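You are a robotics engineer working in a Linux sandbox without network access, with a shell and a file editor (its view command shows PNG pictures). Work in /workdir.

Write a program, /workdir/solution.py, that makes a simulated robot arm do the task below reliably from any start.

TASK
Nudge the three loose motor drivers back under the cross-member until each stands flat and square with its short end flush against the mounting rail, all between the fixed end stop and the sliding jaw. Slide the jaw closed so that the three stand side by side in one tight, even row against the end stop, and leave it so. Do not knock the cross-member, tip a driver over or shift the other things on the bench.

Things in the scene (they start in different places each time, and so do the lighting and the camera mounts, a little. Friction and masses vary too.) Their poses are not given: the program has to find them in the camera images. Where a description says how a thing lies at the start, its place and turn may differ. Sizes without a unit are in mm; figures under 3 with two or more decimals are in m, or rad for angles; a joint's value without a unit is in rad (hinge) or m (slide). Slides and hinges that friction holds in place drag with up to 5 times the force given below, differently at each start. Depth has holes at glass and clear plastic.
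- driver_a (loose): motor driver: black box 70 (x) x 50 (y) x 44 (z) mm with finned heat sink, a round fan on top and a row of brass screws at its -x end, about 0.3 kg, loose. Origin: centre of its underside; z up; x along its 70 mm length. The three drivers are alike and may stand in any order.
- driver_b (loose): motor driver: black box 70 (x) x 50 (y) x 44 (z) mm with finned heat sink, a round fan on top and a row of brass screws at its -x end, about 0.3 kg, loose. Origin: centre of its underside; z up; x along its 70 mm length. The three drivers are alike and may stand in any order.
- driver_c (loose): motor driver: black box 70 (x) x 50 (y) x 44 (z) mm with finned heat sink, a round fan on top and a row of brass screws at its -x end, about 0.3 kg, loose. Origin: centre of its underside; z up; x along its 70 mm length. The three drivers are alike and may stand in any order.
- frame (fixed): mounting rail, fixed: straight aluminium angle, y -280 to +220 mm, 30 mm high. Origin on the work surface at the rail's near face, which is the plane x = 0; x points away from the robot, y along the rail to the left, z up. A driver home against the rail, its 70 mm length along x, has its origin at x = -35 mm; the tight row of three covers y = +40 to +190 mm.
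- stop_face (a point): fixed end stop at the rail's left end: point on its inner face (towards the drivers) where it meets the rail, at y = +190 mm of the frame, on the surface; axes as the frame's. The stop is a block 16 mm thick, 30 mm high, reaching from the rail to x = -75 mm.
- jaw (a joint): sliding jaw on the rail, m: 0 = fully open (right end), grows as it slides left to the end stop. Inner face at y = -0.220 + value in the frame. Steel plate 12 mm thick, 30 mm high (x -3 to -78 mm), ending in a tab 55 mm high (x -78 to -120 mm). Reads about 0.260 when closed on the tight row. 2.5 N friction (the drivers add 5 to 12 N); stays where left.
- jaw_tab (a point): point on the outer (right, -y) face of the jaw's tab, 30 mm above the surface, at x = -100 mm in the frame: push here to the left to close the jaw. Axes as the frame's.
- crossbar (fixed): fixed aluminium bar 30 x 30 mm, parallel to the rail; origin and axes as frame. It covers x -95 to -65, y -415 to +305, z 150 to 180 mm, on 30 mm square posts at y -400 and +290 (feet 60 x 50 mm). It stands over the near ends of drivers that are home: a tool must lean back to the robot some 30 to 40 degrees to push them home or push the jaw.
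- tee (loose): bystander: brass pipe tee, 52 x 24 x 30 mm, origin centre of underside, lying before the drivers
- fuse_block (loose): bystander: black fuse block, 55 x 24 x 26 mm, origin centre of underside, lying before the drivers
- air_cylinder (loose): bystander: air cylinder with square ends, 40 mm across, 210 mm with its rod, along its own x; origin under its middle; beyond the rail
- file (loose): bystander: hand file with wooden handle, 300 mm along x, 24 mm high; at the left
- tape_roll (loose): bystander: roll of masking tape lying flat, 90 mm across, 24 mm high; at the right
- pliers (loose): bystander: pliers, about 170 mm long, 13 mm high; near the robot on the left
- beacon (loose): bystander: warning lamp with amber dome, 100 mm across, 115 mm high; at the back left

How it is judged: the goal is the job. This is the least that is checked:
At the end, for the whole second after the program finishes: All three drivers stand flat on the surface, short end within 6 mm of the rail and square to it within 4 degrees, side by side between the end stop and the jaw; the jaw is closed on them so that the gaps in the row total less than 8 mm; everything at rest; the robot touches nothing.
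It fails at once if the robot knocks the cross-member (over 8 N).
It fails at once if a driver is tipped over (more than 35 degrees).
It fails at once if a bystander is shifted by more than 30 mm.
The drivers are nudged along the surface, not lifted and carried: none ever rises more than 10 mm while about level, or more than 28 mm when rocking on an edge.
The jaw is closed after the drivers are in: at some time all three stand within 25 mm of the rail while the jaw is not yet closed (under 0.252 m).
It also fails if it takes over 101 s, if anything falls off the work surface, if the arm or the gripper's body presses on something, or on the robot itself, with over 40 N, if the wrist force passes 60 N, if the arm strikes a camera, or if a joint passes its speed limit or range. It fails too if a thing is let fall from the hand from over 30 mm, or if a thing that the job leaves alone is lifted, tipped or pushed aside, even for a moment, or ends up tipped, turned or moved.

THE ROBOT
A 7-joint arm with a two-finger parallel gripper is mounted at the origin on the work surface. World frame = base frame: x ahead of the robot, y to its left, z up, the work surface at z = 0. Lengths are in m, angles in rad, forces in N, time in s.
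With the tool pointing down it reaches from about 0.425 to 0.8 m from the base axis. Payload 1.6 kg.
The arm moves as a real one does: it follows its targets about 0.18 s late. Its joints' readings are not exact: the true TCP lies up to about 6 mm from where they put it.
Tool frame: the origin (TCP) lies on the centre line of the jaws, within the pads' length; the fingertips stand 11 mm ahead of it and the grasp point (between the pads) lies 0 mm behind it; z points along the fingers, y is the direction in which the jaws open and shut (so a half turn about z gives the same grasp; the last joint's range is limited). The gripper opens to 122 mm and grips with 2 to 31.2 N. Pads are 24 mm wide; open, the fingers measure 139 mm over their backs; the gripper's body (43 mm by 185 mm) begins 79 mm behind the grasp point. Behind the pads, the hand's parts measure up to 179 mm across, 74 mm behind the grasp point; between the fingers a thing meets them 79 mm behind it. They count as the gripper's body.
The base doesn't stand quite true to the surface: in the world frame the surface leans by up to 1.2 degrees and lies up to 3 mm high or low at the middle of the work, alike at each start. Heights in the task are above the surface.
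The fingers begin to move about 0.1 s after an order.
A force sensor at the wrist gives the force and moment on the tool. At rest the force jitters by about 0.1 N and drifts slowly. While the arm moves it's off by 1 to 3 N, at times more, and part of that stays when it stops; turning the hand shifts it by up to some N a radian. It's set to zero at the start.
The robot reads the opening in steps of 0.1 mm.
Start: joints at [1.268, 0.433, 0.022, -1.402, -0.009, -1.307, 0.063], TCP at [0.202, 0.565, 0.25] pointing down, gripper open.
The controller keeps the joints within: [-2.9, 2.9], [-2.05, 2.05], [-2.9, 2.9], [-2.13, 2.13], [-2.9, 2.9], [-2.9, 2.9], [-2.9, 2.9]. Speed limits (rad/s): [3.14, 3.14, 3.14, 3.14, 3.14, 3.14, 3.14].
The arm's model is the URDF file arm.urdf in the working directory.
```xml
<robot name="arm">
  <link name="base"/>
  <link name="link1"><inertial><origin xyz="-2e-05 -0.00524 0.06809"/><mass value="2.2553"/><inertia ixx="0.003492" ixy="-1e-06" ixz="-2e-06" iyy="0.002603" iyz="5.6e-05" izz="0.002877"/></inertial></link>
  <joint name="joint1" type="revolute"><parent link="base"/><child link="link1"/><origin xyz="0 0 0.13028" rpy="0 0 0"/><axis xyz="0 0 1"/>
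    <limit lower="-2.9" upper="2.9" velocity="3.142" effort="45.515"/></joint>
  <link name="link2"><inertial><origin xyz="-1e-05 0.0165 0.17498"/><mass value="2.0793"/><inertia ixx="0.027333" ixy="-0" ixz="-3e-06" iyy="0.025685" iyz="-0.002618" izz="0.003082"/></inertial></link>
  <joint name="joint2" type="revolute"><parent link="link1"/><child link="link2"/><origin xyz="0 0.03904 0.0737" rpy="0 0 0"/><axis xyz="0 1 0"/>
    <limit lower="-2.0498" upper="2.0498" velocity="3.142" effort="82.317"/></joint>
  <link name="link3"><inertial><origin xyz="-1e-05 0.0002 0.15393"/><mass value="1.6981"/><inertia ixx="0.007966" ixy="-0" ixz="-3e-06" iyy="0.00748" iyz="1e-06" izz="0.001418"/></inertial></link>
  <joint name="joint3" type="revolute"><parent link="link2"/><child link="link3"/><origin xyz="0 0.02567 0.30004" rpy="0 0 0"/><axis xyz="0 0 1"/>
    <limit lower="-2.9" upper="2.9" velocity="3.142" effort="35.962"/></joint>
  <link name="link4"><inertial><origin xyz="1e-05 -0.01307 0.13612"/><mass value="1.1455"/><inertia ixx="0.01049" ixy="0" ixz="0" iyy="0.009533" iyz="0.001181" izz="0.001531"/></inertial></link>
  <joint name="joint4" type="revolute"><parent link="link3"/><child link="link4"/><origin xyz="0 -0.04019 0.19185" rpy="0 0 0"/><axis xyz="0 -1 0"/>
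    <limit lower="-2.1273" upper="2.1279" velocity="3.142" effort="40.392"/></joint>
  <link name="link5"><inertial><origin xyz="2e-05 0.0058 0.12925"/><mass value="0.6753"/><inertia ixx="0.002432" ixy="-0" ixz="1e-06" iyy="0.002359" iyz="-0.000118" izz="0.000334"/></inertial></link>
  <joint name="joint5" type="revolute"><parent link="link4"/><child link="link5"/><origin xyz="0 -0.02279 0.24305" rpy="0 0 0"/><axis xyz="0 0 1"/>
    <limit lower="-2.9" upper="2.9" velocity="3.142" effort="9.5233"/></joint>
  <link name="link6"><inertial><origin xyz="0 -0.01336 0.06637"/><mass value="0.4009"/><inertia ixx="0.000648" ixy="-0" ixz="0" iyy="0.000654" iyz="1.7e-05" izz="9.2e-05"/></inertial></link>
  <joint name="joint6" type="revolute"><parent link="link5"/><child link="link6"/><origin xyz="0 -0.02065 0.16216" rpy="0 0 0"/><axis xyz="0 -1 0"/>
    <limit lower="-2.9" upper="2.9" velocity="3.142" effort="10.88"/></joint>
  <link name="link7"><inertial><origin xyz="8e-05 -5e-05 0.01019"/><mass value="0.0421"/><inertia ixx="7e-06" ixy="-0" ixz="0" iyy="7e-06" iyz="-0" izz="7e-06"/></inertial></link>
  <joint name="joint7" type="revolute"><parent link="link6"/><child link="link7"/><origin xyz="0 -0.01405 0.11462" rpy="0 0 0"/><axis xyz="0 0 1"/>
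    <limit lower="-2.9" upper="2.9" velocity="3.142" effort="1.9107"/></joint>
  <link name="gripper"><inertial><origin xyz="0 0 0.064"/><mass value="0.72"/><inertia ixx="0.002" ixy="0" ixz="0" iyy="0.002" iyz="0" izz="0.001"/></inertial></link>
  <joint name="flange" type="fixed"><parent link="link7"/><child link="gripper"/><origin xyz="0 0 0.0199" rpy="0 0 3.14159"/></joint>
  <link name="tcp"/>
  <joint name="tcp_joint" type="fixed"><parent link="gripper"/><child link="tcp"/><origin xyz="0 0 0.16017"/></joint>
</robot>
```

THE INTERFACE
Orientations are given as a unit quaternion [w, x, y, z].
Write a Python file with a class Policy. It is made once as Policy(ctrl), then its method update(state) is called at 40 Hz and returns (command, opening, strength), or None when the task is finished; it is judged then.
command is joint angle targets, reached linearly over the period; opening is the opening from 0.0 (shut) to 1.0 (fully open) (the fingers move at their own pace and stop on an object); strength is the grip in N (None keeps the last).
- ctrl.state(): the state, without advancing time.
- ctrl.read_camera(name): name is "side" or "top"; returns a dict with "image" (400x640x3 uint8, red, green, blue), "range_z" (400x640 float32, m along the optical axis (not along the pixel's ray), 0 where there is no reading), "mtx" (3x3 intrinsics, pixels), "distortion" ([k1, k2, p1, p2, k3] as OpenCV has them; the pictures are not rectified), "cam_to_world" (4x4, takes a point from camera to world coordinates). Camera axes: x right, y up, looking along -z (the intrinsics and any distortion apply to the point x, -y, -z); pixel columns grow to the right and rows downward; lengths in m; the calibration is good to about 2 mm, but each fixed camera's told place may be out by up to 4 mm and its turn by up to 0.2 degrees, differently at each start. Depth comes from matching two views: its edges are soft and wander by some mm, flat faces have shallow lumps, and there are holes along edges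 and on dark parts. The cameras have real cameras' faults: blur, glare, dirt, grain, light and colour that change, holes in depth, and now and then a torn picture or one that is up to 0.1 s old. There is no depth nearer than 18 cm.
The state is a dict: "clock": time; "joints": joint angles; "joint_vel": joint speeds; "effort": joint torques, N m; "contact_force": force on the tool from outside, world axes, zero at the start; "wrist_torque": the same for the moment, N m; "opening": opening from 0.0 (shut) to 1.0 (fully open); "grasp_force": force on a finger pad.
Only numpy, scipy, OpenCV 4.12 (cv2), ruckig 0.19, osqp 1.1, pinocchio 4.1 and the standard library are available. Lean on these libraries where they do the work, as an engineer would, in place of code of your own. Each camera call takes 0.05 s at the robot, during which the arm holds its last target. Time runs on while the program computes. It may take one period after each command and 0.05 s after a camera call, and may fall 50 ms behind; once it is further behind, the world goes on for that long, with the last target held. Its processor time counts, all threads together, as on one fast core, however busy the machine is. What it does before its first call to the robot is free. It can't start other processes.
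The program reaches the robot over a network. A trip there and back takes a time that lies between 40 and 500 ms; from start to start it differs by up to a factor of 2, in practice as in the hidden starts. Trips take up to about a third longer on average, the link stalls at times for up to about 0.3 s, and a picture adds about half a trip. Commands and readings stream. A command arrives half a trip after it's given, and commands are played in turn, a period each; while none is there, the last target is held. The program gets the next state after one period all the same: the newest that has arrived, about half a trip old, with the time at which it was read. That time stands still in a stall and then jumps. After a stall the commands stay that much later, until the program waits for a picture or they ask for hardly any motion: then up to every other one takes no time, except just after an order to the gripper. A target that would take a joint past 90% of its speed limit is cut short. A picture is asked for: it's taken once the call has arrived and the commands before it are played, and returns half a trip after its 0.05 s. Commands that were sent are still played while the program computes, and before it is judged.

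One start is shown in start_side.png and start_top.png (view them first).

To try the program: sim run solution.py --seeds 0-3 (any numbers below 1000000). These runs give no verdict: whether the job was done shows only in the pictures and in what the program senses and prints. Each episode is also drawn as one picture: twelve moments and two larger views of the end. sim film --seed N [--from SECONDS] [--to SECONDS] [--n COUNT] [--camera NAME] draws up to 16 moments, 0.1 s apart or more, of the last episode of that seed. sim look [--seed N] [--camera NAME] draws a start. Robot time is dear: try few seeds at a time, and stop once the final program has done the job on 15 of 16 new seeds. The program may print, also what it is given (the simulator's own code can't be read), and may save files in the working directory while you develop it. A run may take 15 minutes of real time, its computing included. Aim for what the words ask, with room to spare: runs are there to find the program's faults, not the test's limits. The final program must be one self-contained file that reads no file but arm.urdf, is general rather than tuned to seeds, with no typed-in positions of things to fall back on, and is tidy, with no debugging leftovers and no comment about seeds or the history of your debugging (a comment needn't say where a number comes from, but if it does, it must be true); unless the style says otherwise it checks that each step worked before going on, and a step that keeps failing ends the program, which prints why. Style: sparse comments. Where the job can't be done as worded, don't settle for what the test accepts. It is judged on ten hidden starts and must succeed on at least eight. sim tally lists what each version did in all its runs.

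View /workdir/start_side.png

View /workdir/start_top.png

```bash
cd /workdir; ls -la; sim --help; cat arm.urdf | head -80; nproc; python3 -V
```

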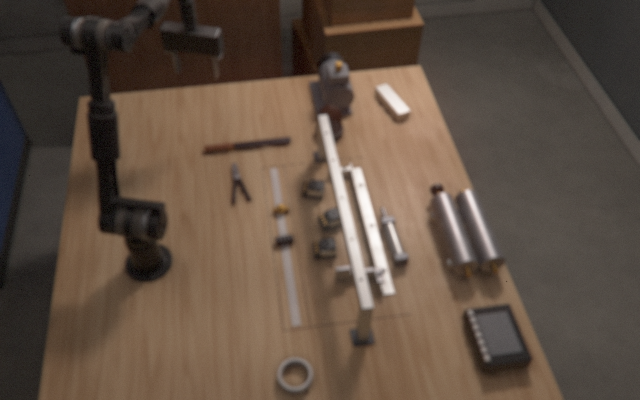

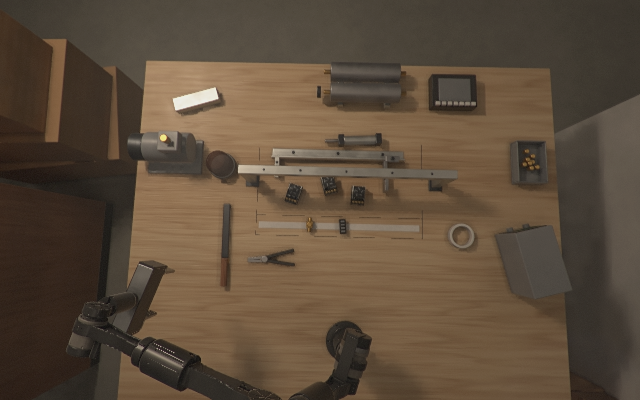

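```text
total 640
drwxr-xr-x  3 agent agent   4096 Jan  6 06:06 .
drwxr-xr-x 23 root  root    4096 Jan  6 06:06 ..
-rw-r--r--  1 agent agent   3451 Jan  1  1970 arm.urdf
drwxr-xr-x  2 agent agent   4096 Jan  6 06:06 pics
-rw-r--r--  1 agent agent 337880 Jan  1  1970 start_side.png
-rw-r--r--  1 agent agent 298948 Jan  1  1970 start_top.png
usage: sim [-h] {run,look,film,tally} ...

positional arguments:
  {run,look,film,tally}

options:
  -h, --help            show this help message and exit
<robot name="arm">
  <link name="base"/>
  <link name="link1"><inertial><origin xyz="-2e-05 -0.00524 0.06809"/><mass value="2.2553"/><inertia ixx="0.003492" ixy="-1e-06" ixz="-2e-06" iyy="0.002603" iyz="5.6e-05" izz="0.002877"/></inertial></link>
  <joint name="joint1" type="revolute"><parent link="base"/><child link="link1"/><origin xyz="0 0 0.13028" rpy="0 0 0"/><axis xyz="0 0 1"/>
    <limit lower="-2.9" upper="2.9" velocity="3.142" effort="45.515"/></joint>
  <link name="link2"><inertial><origin xyz="-1e-05 0.0165 0.17498"/><mass value="2.0793"/><inertia ixx="0.027333" ixy="-0" ixz="-3e-06" iyy="0.025685" iyz="-0.002618" izz="0.003082"/></inertial></link>
  <joint name="joint2" type="revolute"><parent link="link1"/><child link="link2"/><origin xyz="0 0.03904 0.0737" rpy="0 0 0"/><axis xyz="0 1 0"/>
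    <limit lower="-2.0498" upper="2.0498" velocity="3.142" effort="82.317"/></joint>
  <link name="link3"><inertial><origin xyz="-1e-05 0.0002 0.15393"/><mass value="1.6981"/><inertia ixx="0.007966" ixy="-0" ixz="-3e-06" iyy="0.00748" iyz="1e-06" izz="0.001418"/></inertial></link>
  <joint name="joint3" type="revolute"><parent link="link2"/><child link="link3"/><origin xyz="0 0.02567 0.30004" rpy="0 0 0"/><axis xyz="0 0 1"/>
    <limit lower="-2.9" upper="2.9" velocity="3.142" effort="35.962"/></joint>
  <link name="link4"><inertial><origin xyz="1e-05 -0.01307 0.13612"/><mass value="1.1455"/><inertia ixx="0.01049" ixy="0" ixz="0" iyy="0.009533" iyz="0.001181" izz="0.001531"/></inertial></link>
  <joint name="joint4" type="revolute"><parent link="link3"/><child link="link4"/><origin xyz="0 -0.04019 0.19185" rpy="0 0 0"/><axis xyz="0 -1 0"/>
    <limit lower="-2.1273" upper="2.1279" velocity="3.142" effort="40.392"/></joint>
  <link name="link5"><inertial><origin xyz="2e-05 0.0058 0.12925"/><mass value="0.6753"/><inertia ixx="0.002432" ixy="-0" ixz="1e-06" iyy="0.002359" iyz="-0.000118" izz="0.000334"/></inertial></link>
  <joint name="joint5" type="revolute"><parent link="link4"/><child link="link5"/><origin xyz="0 -0.02279 0.24305" rpy="0 0 0"/><axis xyz="0 0 1"/>
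    <limit lower="-2.9" upper="2.9" velocity="3.142" effort="9.5233"/></joint>
  <link name="link6"><inertial><origin xyz="0 -0.01336 0.06637"/><mass value="0.4009"/><inertia ixx="0.000648" ixy="-0" ixz="0" iyy="0.000654" iyz="1.7e-05" izz="9.2e-05"/></inertial></link>
  <joint name="joint6" type="revolute"><parent link="link5"/><child link="link6"/><origin xyz="0 -0.02065 0.16216" rpy="0 0 0"/><axis xyz="0 -1 0"/>
    <limit lower="-2.9" upper="2.9" velocity="3.142" effort="10.88"/></joint>
  <link name="link7"><inertial><origin xyz="8e-05 -5e-05 0.01019"/><mass value="0.0421"/><inertia ixx="7e-06" ixy="-0" ixz="0" iyy="7e-06" iyz="-0" izz="7e-06"/></inertial></link>
  <joint name="joint7" type="revolute"><parent link="link6"/><child link="link7"/><origin xyz="0 -0.01405 0.11462" rpy="0 0 0"/><axis xyz="0 0 1"/>
    <limit lower="-2.9" upper="2.9" velocity="3.142" effort="1.9107"/></joint>
  <link name="gripper"><inertial><origin xyz="0 0 0.064"/><mass value="0.72"/><inertia ixx="0.002" ixy="0" ixz="0" iyy="0.002" iyz="0" izz="0.001"/></inertial></link>
  <joint name="flange" type="fixed"><parent link="link7"/><child link="gripper"/><origin xyz="0 0 0.0199" rpy="0 0 3.14159"/></joint>
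  <link name="tcp"/>
  <joint name="tcp_joint" type="fixed"><parent link="gripper"/><child link="tcp"/><origin xyz="0 0 0.16017"/></joint>
</robot>4
Python 3.13.15
```

```bash
cd /workdir; sim run --help; sim look --help; sim film --help; sim tally --help; ls pics; python3 -c "import matplotlib; print(matplotlib.__version__)"; pip list 2>/dev/null
```

```bash
cd /workdir; mkdir -p data; cat > cap.py <<'E'
import numpy as np, pickle, time, os
class Policy:
    def __init__(s, ctrl):
        s.c=ctrl
        out={'state':ctrl.state(),'top':[],'side':[]}
        print(out['state'])
        for i in range(5):
            out['top'].append(ctrl.read_camera('top')); print(ctrl.state()['clock'])
        for i in range(2):
            out['side'].append(ctrl.read_camera('side'))
        n=len(os.listdir('data'))
        pickle.dump(out,open('data/cap_%d.pkl'%time.time_ns(),'wb'))
        for k in ('top','side'):
            d=out[k][0]; print(d['mtx'],d['distortion'],d['cam_to_world'])
    def update(s,state):
        return None
E
sim run cap.py --seeds 0-5; ls data pics
```

```text
usage: sim run [-h] [--seeds SEEDS] [--film] program

positional arguments:
  program

options:
  -h, --help     show this help message and exit
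  --seeds SEEDS
  --film
usage: sim look [-h] [--seed SEED] [--camera CAMERA]

options:
  -h, --help       show this help message and exit
  --seed SEED
  --camera CAMERA
usage: sim film [-h] [--seed SEED] [--from START] [--to STOP] [--n N]
                [--camera CAMERA]

options:
  -h, --help       show this help message and exit
  --seed SEED
  --from START
  --to STOP
  --n N
  --camera CAMERA
usage: sim tally [-h] [program]

positional arguments:
  program

options:
  -h, --help  show this help message and exit
Traceback (most recent call last):
  File "<string>", line 1, in <module>
    import matplotlib; print(matplotlib.__version__)
    ^^^^^^^^^^^^^^^^^
ModuleNotFoundError: No module named 'matplotlib'
```

```text
seed 0: ran (4.27 s)
  peaks (forces smoothed over 0.04 s; joint_speed as a share of its limit): {'wrist_N': 0.05, 'joint_speed': 0.0}
  printed:
    {'clock': 0.0, 'joints': array([ 1.26458374,  0.43311465,  0.02595426, -1.40205118, -0.00389046,
           -1.30367046,  0.06374489]), 'joint_vel': array([-0.00316716, -0.00279784, -0.00307716,  0.00162492, -0.00045402,
            0.00328575, -0.00120577]), 'effort': array([-1.58124768e-01, -2.61637199e+01, -9.47687937e-01,  1.06818087e+01,
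           -3.83784484e-01, -1.13712631e-02,  2.15766017e-02]), 'contact_force': array([0., 0., 0.]), 'wrist_torque': array([-0.00168961, -0.0010929 , -0.00254144]), 'grasp_force': 0.0, 'opening': 1.0004511154855642}
    0.2667
    0.7167
    1.1417
    1.5583
    2.0167
    [[343.76666667   0.         319.5       ]
     [  0.         343.76666667 199.5       ]
     [  0.           0.           1.        ]] [-0.  0.  0.  0.  0.] [[-0.00587537  0.98955089 -0.1440643   0.34013271]
     [-0.99988063 -0.00787225 -0.0132949   0.05712639]
     [-0.01429009  0.14396899  0.98947902  1.25644272]
     [ 0.          0.          0.          1.        ]]
    [[608.2   0.  311.5]
     [  0.  608.2 208. ]
     [  0.    0.    1. ]] [0.0151 0.     0.     0.     0.    ] [[ 0.98531314  0.12335385 -0.11807557  0.29610781]
     [-0.17057864  0.74265187 -0.64758871 -1.13312942]
     [ 0.00780648  0.65821883  0.75278617  1.45743221]
     [ 0.          0.          0.          1.        ]]
seed 1: ran (3.28 s)
  peaks (forces smoothed over 0.04 s; joint_speed as a share of its limit): {'wrist_N': 0.05, 'joint_speed': 0.0}
  printed:
    {'clock': 0.0, 'joints': array([ 1.26459707,  0.43312687,  0.02593566, -1.40206446, -0.00388669,
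           -1.30363518,  0.06371852]), 'joint_vel': array([-0.00283296, -0.0019491 ,  0.00128311,  0.00360202, -0.00016715,
            0.001551  , -0.00055102]), 'effort': array([-1.54974595e-01, -2.61402796e+01, -9.36419342e-01,  1.07097117e+01,
           -3.62904184e-01, -2.36855464e-03,  2.12095900e-02]), 'contact_force': array([0., 0., 0.]), 'wrist_torque': array([ 0.00250792, -0.00573801,  0.00169765]), 'grasp_force': 0.0, 'opening': 1.0004511154855642}
    0.2083
    0.4417
    0.7
    1.0417
    1.325
    [[343.76666667   0.         319.5       ]
     [  0.         343.76666667 199.5       ]
     [  0.           0.           1.        ]] [-0.  0.  0.  0.  0.] [[-0.02000112  0.98815586 -0.15214451  0.32499947]
     [-0.99962258 -0.02263104 -0.01557352  0.06657964]
     [-0.01883225  0.15177559  0.98823556  1.27917783]
     [ 0.          0.          0.          1.        ]]
    [[608.2   0.  311.5]
     [  0.  608.2 208. ]
     [  0.    0.    1. ]] [0.0151 0.     0.     0.     0.    ] [[ 0.9801202   0.1603935  -0.11678318  0.29555524]
     [-0.19770832  0.74029489 -0.64255342 -1.11882209]
     [-0.0166074   0.65286859  0.75728911  1.47183945]
     [ 0.          0.          0.          1.        ]]
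seed 2: ran (3.34 s)
  peaks (forces smoothed over 0.04 s; joint_speed as a share of its limit): {'wrist_N': 0.05, 'joint_speed': 0.0}
  printed:
    {'clock': 0.0, 'joints': array([ 1.26461503,  0.43312733,  0.02594424, -1.40205243, -0.0039012 ,
           -1.30362448,  0.06372741]), 'joint_vel': array([ 5.42895324e-04, -1.03725111e-03,  1.85175472e-04, -4.12101654e-05,
           -4.49271474e-04,  3.84885456e-04, -1.25747053e-03]), 'effort': array([-1.58547639e-01, -2.61617951e+01, -9.71452689e-01,  1.06815530e+01,
           -3.77362771e-01, -9.78040485e-03, -3.77776333e-03]), 'contact_force': array([0., 0., 0.]), 'wrist_torque': array([ 0.00063161,  0.00329516, -0.00179467]), 'grasp_force': 0.0, 'opening': 1.0004511154855642}
    0.2583
    0.5333
    0.8083
    1.1083
    1.375
    [[343.76666667   0.         319.5       ]
     [  0.         343.76666667 199.5       ]
     [  0.           0.           1.        ]] [-0.  0.  0.  0.  0.] [[ 0.01473033  0.98897113 -0.1473741   0.33466119]
     [-0.99984237  0.01602986  0.00763402  0.08443939]
     [ 0.00991221  0.14723842  0.98905136  1.28258284]
     [ 0.          0.          0.          1.        ]]
    [[608.2   0.  311.5]
     [  0.  608.2 208. ]
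     [  0.    0.    1. ]] [0.0151 0.     0.     0.     0.    ] [[ 0.98282575  0.13442401 -0.1264268   0.29118029]
     [-0.18422848  0.75427739 -0.63017893 -1.11646676]
     [ 0.0106497   0.64264749  0.76608798  1.49326372]
     [ 0.          0.          0.          1.        ]]
seed 3: ran (4.06 s)
  peaks (forces smoothed over 0.04 s; joint_speed as a share of its limit): {'wrist_N': 0.05, 'joint_speed': 0.0}
  printed:
    {'clock': 0.0, 'joints': array([ 1.26460209,  0.43312493,  0.02593091, -1.40205394, -0.00386874,
           -1.30364221,  0.06373162]), 'joint_vel': array([-0.00065005, -0.0005862 , -0.00163543,  0.0004909 , -0.0015565 ,
           -0.00157431, -0.0015555 ]), 'effort': array([-1.34749649e-01, -2.61517853e+01, -9.59214779e-01,  1.06601461e+01,
           -3.77972175e-01,  3.82491986e-03,  2.61016760e-02]), 'contact_force': array([0., 0., 0.]), 'wrist_torque': array([-0.00166913, -0.00232039, -0.00354829]), 'grasp_force': 0.0, 'opening': 1.0004511154855642}
    0.2833
    0.625
    1.0333
    1.4667
    1.825
    [[343.76666667   0.         319.5       ]
     [  0.         343.76666667 199.5       ]
     [  0.           0.           1.        ]] [-0.  0.  0.  0.  0.] [[ 0.02327821  0.9925327  -0.11973705  0.34791819]
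     [-0.99944749  0.02026192 -0.02634715  0.06749695]
     [-0.0237243   0.12028421  0.99245598  1.28370211]
     [ 0.          0.          0.          1.        ]]
    [[608.2   0.  311.5]
     [  0.  608.2 208. ]
     [  0.    0.    1. ]] [0.0151 0.     0.     0.     0.    ] [[ 0.98350294  0.1315005  -0.12421592  0.27569942]
     [-0.18068683  0.74686027 -0.6399625  -1.11119043]
     [ 0.00861655  0.65184918  0.75829968  1.45744599]
     [ 0.          0.          0.          1.        ]]
seed 4: ran (4.0 s)
  peaks (forces smoothed over 0.04 s; joint_speed as a share of its limit): {'wrist_N': 0.05, 'joint_speed': 0.0}
  printed:
    {'clock': 0.0, 'joints': array([ 1.26460022,  0.43312743,  0.02594047, -1.40204325, -0.00388391,
           -1.30364311,  0.06370267]), 'joint_vel': array([-0.00154253, -0.00286622, -0.00223363,  0.00216392, -0.00067998,
           -0.00064155, -0.00156143]), 'effort': array([-1.50135689e-01, -2.61807654e+01, -9.67780616e-01,  1.06858517e+01,
           -3.88635448e-01,  2.10782422e-02, -9.45616736e-03]), 'contact_force': array([0., 0., 0.]), 'wrist_torque': array([ 0.00659065, -0.00473368,  0.0070776 ]), 'grasp_force': 0.0, 'opening': 1.0004511154855642}
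    0.2917
    0.7333
    1.0833
    1.475
    1.8333
    [[343.76666667   0.         319.5       ]
     [  0.         343.76666667 199.5       ]
     [  0.           0.           1.        ]] [-0.  0.  0.  0.  0.] [[ 0.01333056  0.98794005 -0.15426199  0.32562692]
     [-0.99949954  0.00873936 -0.03040232  0.0537003 ]
     [-0.02868752  0.15459007  0.98756212  1.2832374 ]
     [ 0.          0.          0.          1.        ]]
    [[608.2   0.  311.5]
     [  0.  608.2 208. ]
     [  0.    0.    1. ]] [0.0151 0.     0.     0.     0.    ] [[ 0.98998006  0.10487121 -0.09455951  0.31121731]
     [-0.14117259  0.7498793  -0.64633685 -1.14550635]
     [ 0.00312609  0.65320981  0.7571705   1.48596953]
     [ 0.          0.          0.          1.        ]]
seed 5: ran (3.48 s)
  peaks (forces smoothed over 0.04 s; joint_speed as a share of its limit): {'wrist_N': 0.05, 'joint_speed': 0.0}
  printed:
    {'clock': 0.0, 'joints': array([ 1.2646031 ,  0.43311329,  0.025937  , -1.40207428, -0.00388138,
           -1.30365987,  0.06369863]), 'joint_vel': array([-0.00200272, -0.00387719, -0.00048945,  0.00158929, -0.00054913,
           -0.00306617, -0.00288648]), 'effort': array([-1.40358808e-01, -2.61864587e+01, -9.46297232e-01,  1.06493567e+01,
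           -3.92865301e-01, -1.56017595e-02,  3.11422242e-02]), 'contact_force': array([0., 0., 0.]), 'wrist_torque': array([-0.00055699,  0.00149087,  0.00238989]), 'grasp_force': 0.0, 'opening': 1.0004511154855642}
    0.4167
    0.6833
    0.9583
    1.2417
    1.4833
    [[343.76666667   0.         319.5       ]
     [  0.         343.76666667 199.5       ]
     [  0.           0.           1.        ]] [-0.  0.  0.  0.  0.] [[-1.48114339e-02  9.90115801e-01 -1.39468000e-01  3.33952172e-01]
     [-9.99890213e-01 -1.47264620e-02  1.64127340e-03  7.92124612e-02]
     [-4.28819472e-04  1.39476998e-01  9.90225218e-01  1.27076746e+00]
     [ 0.00000000e+00  0.00000000e+00  0.00000000e+00  1.00000000e+00]]
    [[608.2   0.  311.5]
     [  0.  608.2 208. ]
     [  0.    0.    1. ]] [0.0151 0.     0.     0.     0.    ] [[ 0.97896582  0.1631153  -0.12255336  0.2796617 ]
     [-0.20344222  0.73509708 -0.64671751 -1.12200567]
     [-0.0154009   0.65804687  0.75281946  1.47605366]
     [ 0.          0.          0.          1.        ]]
6 run
data:
cap_1799215648500064806.pkl
cap_1799215650185372786.pkl
cap_1799215650550065504.pkl
cap_1799215653527961276.pkl
cap_1799215664811511634.pkl
cap_1799215665656411143.pkl

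pics:
```

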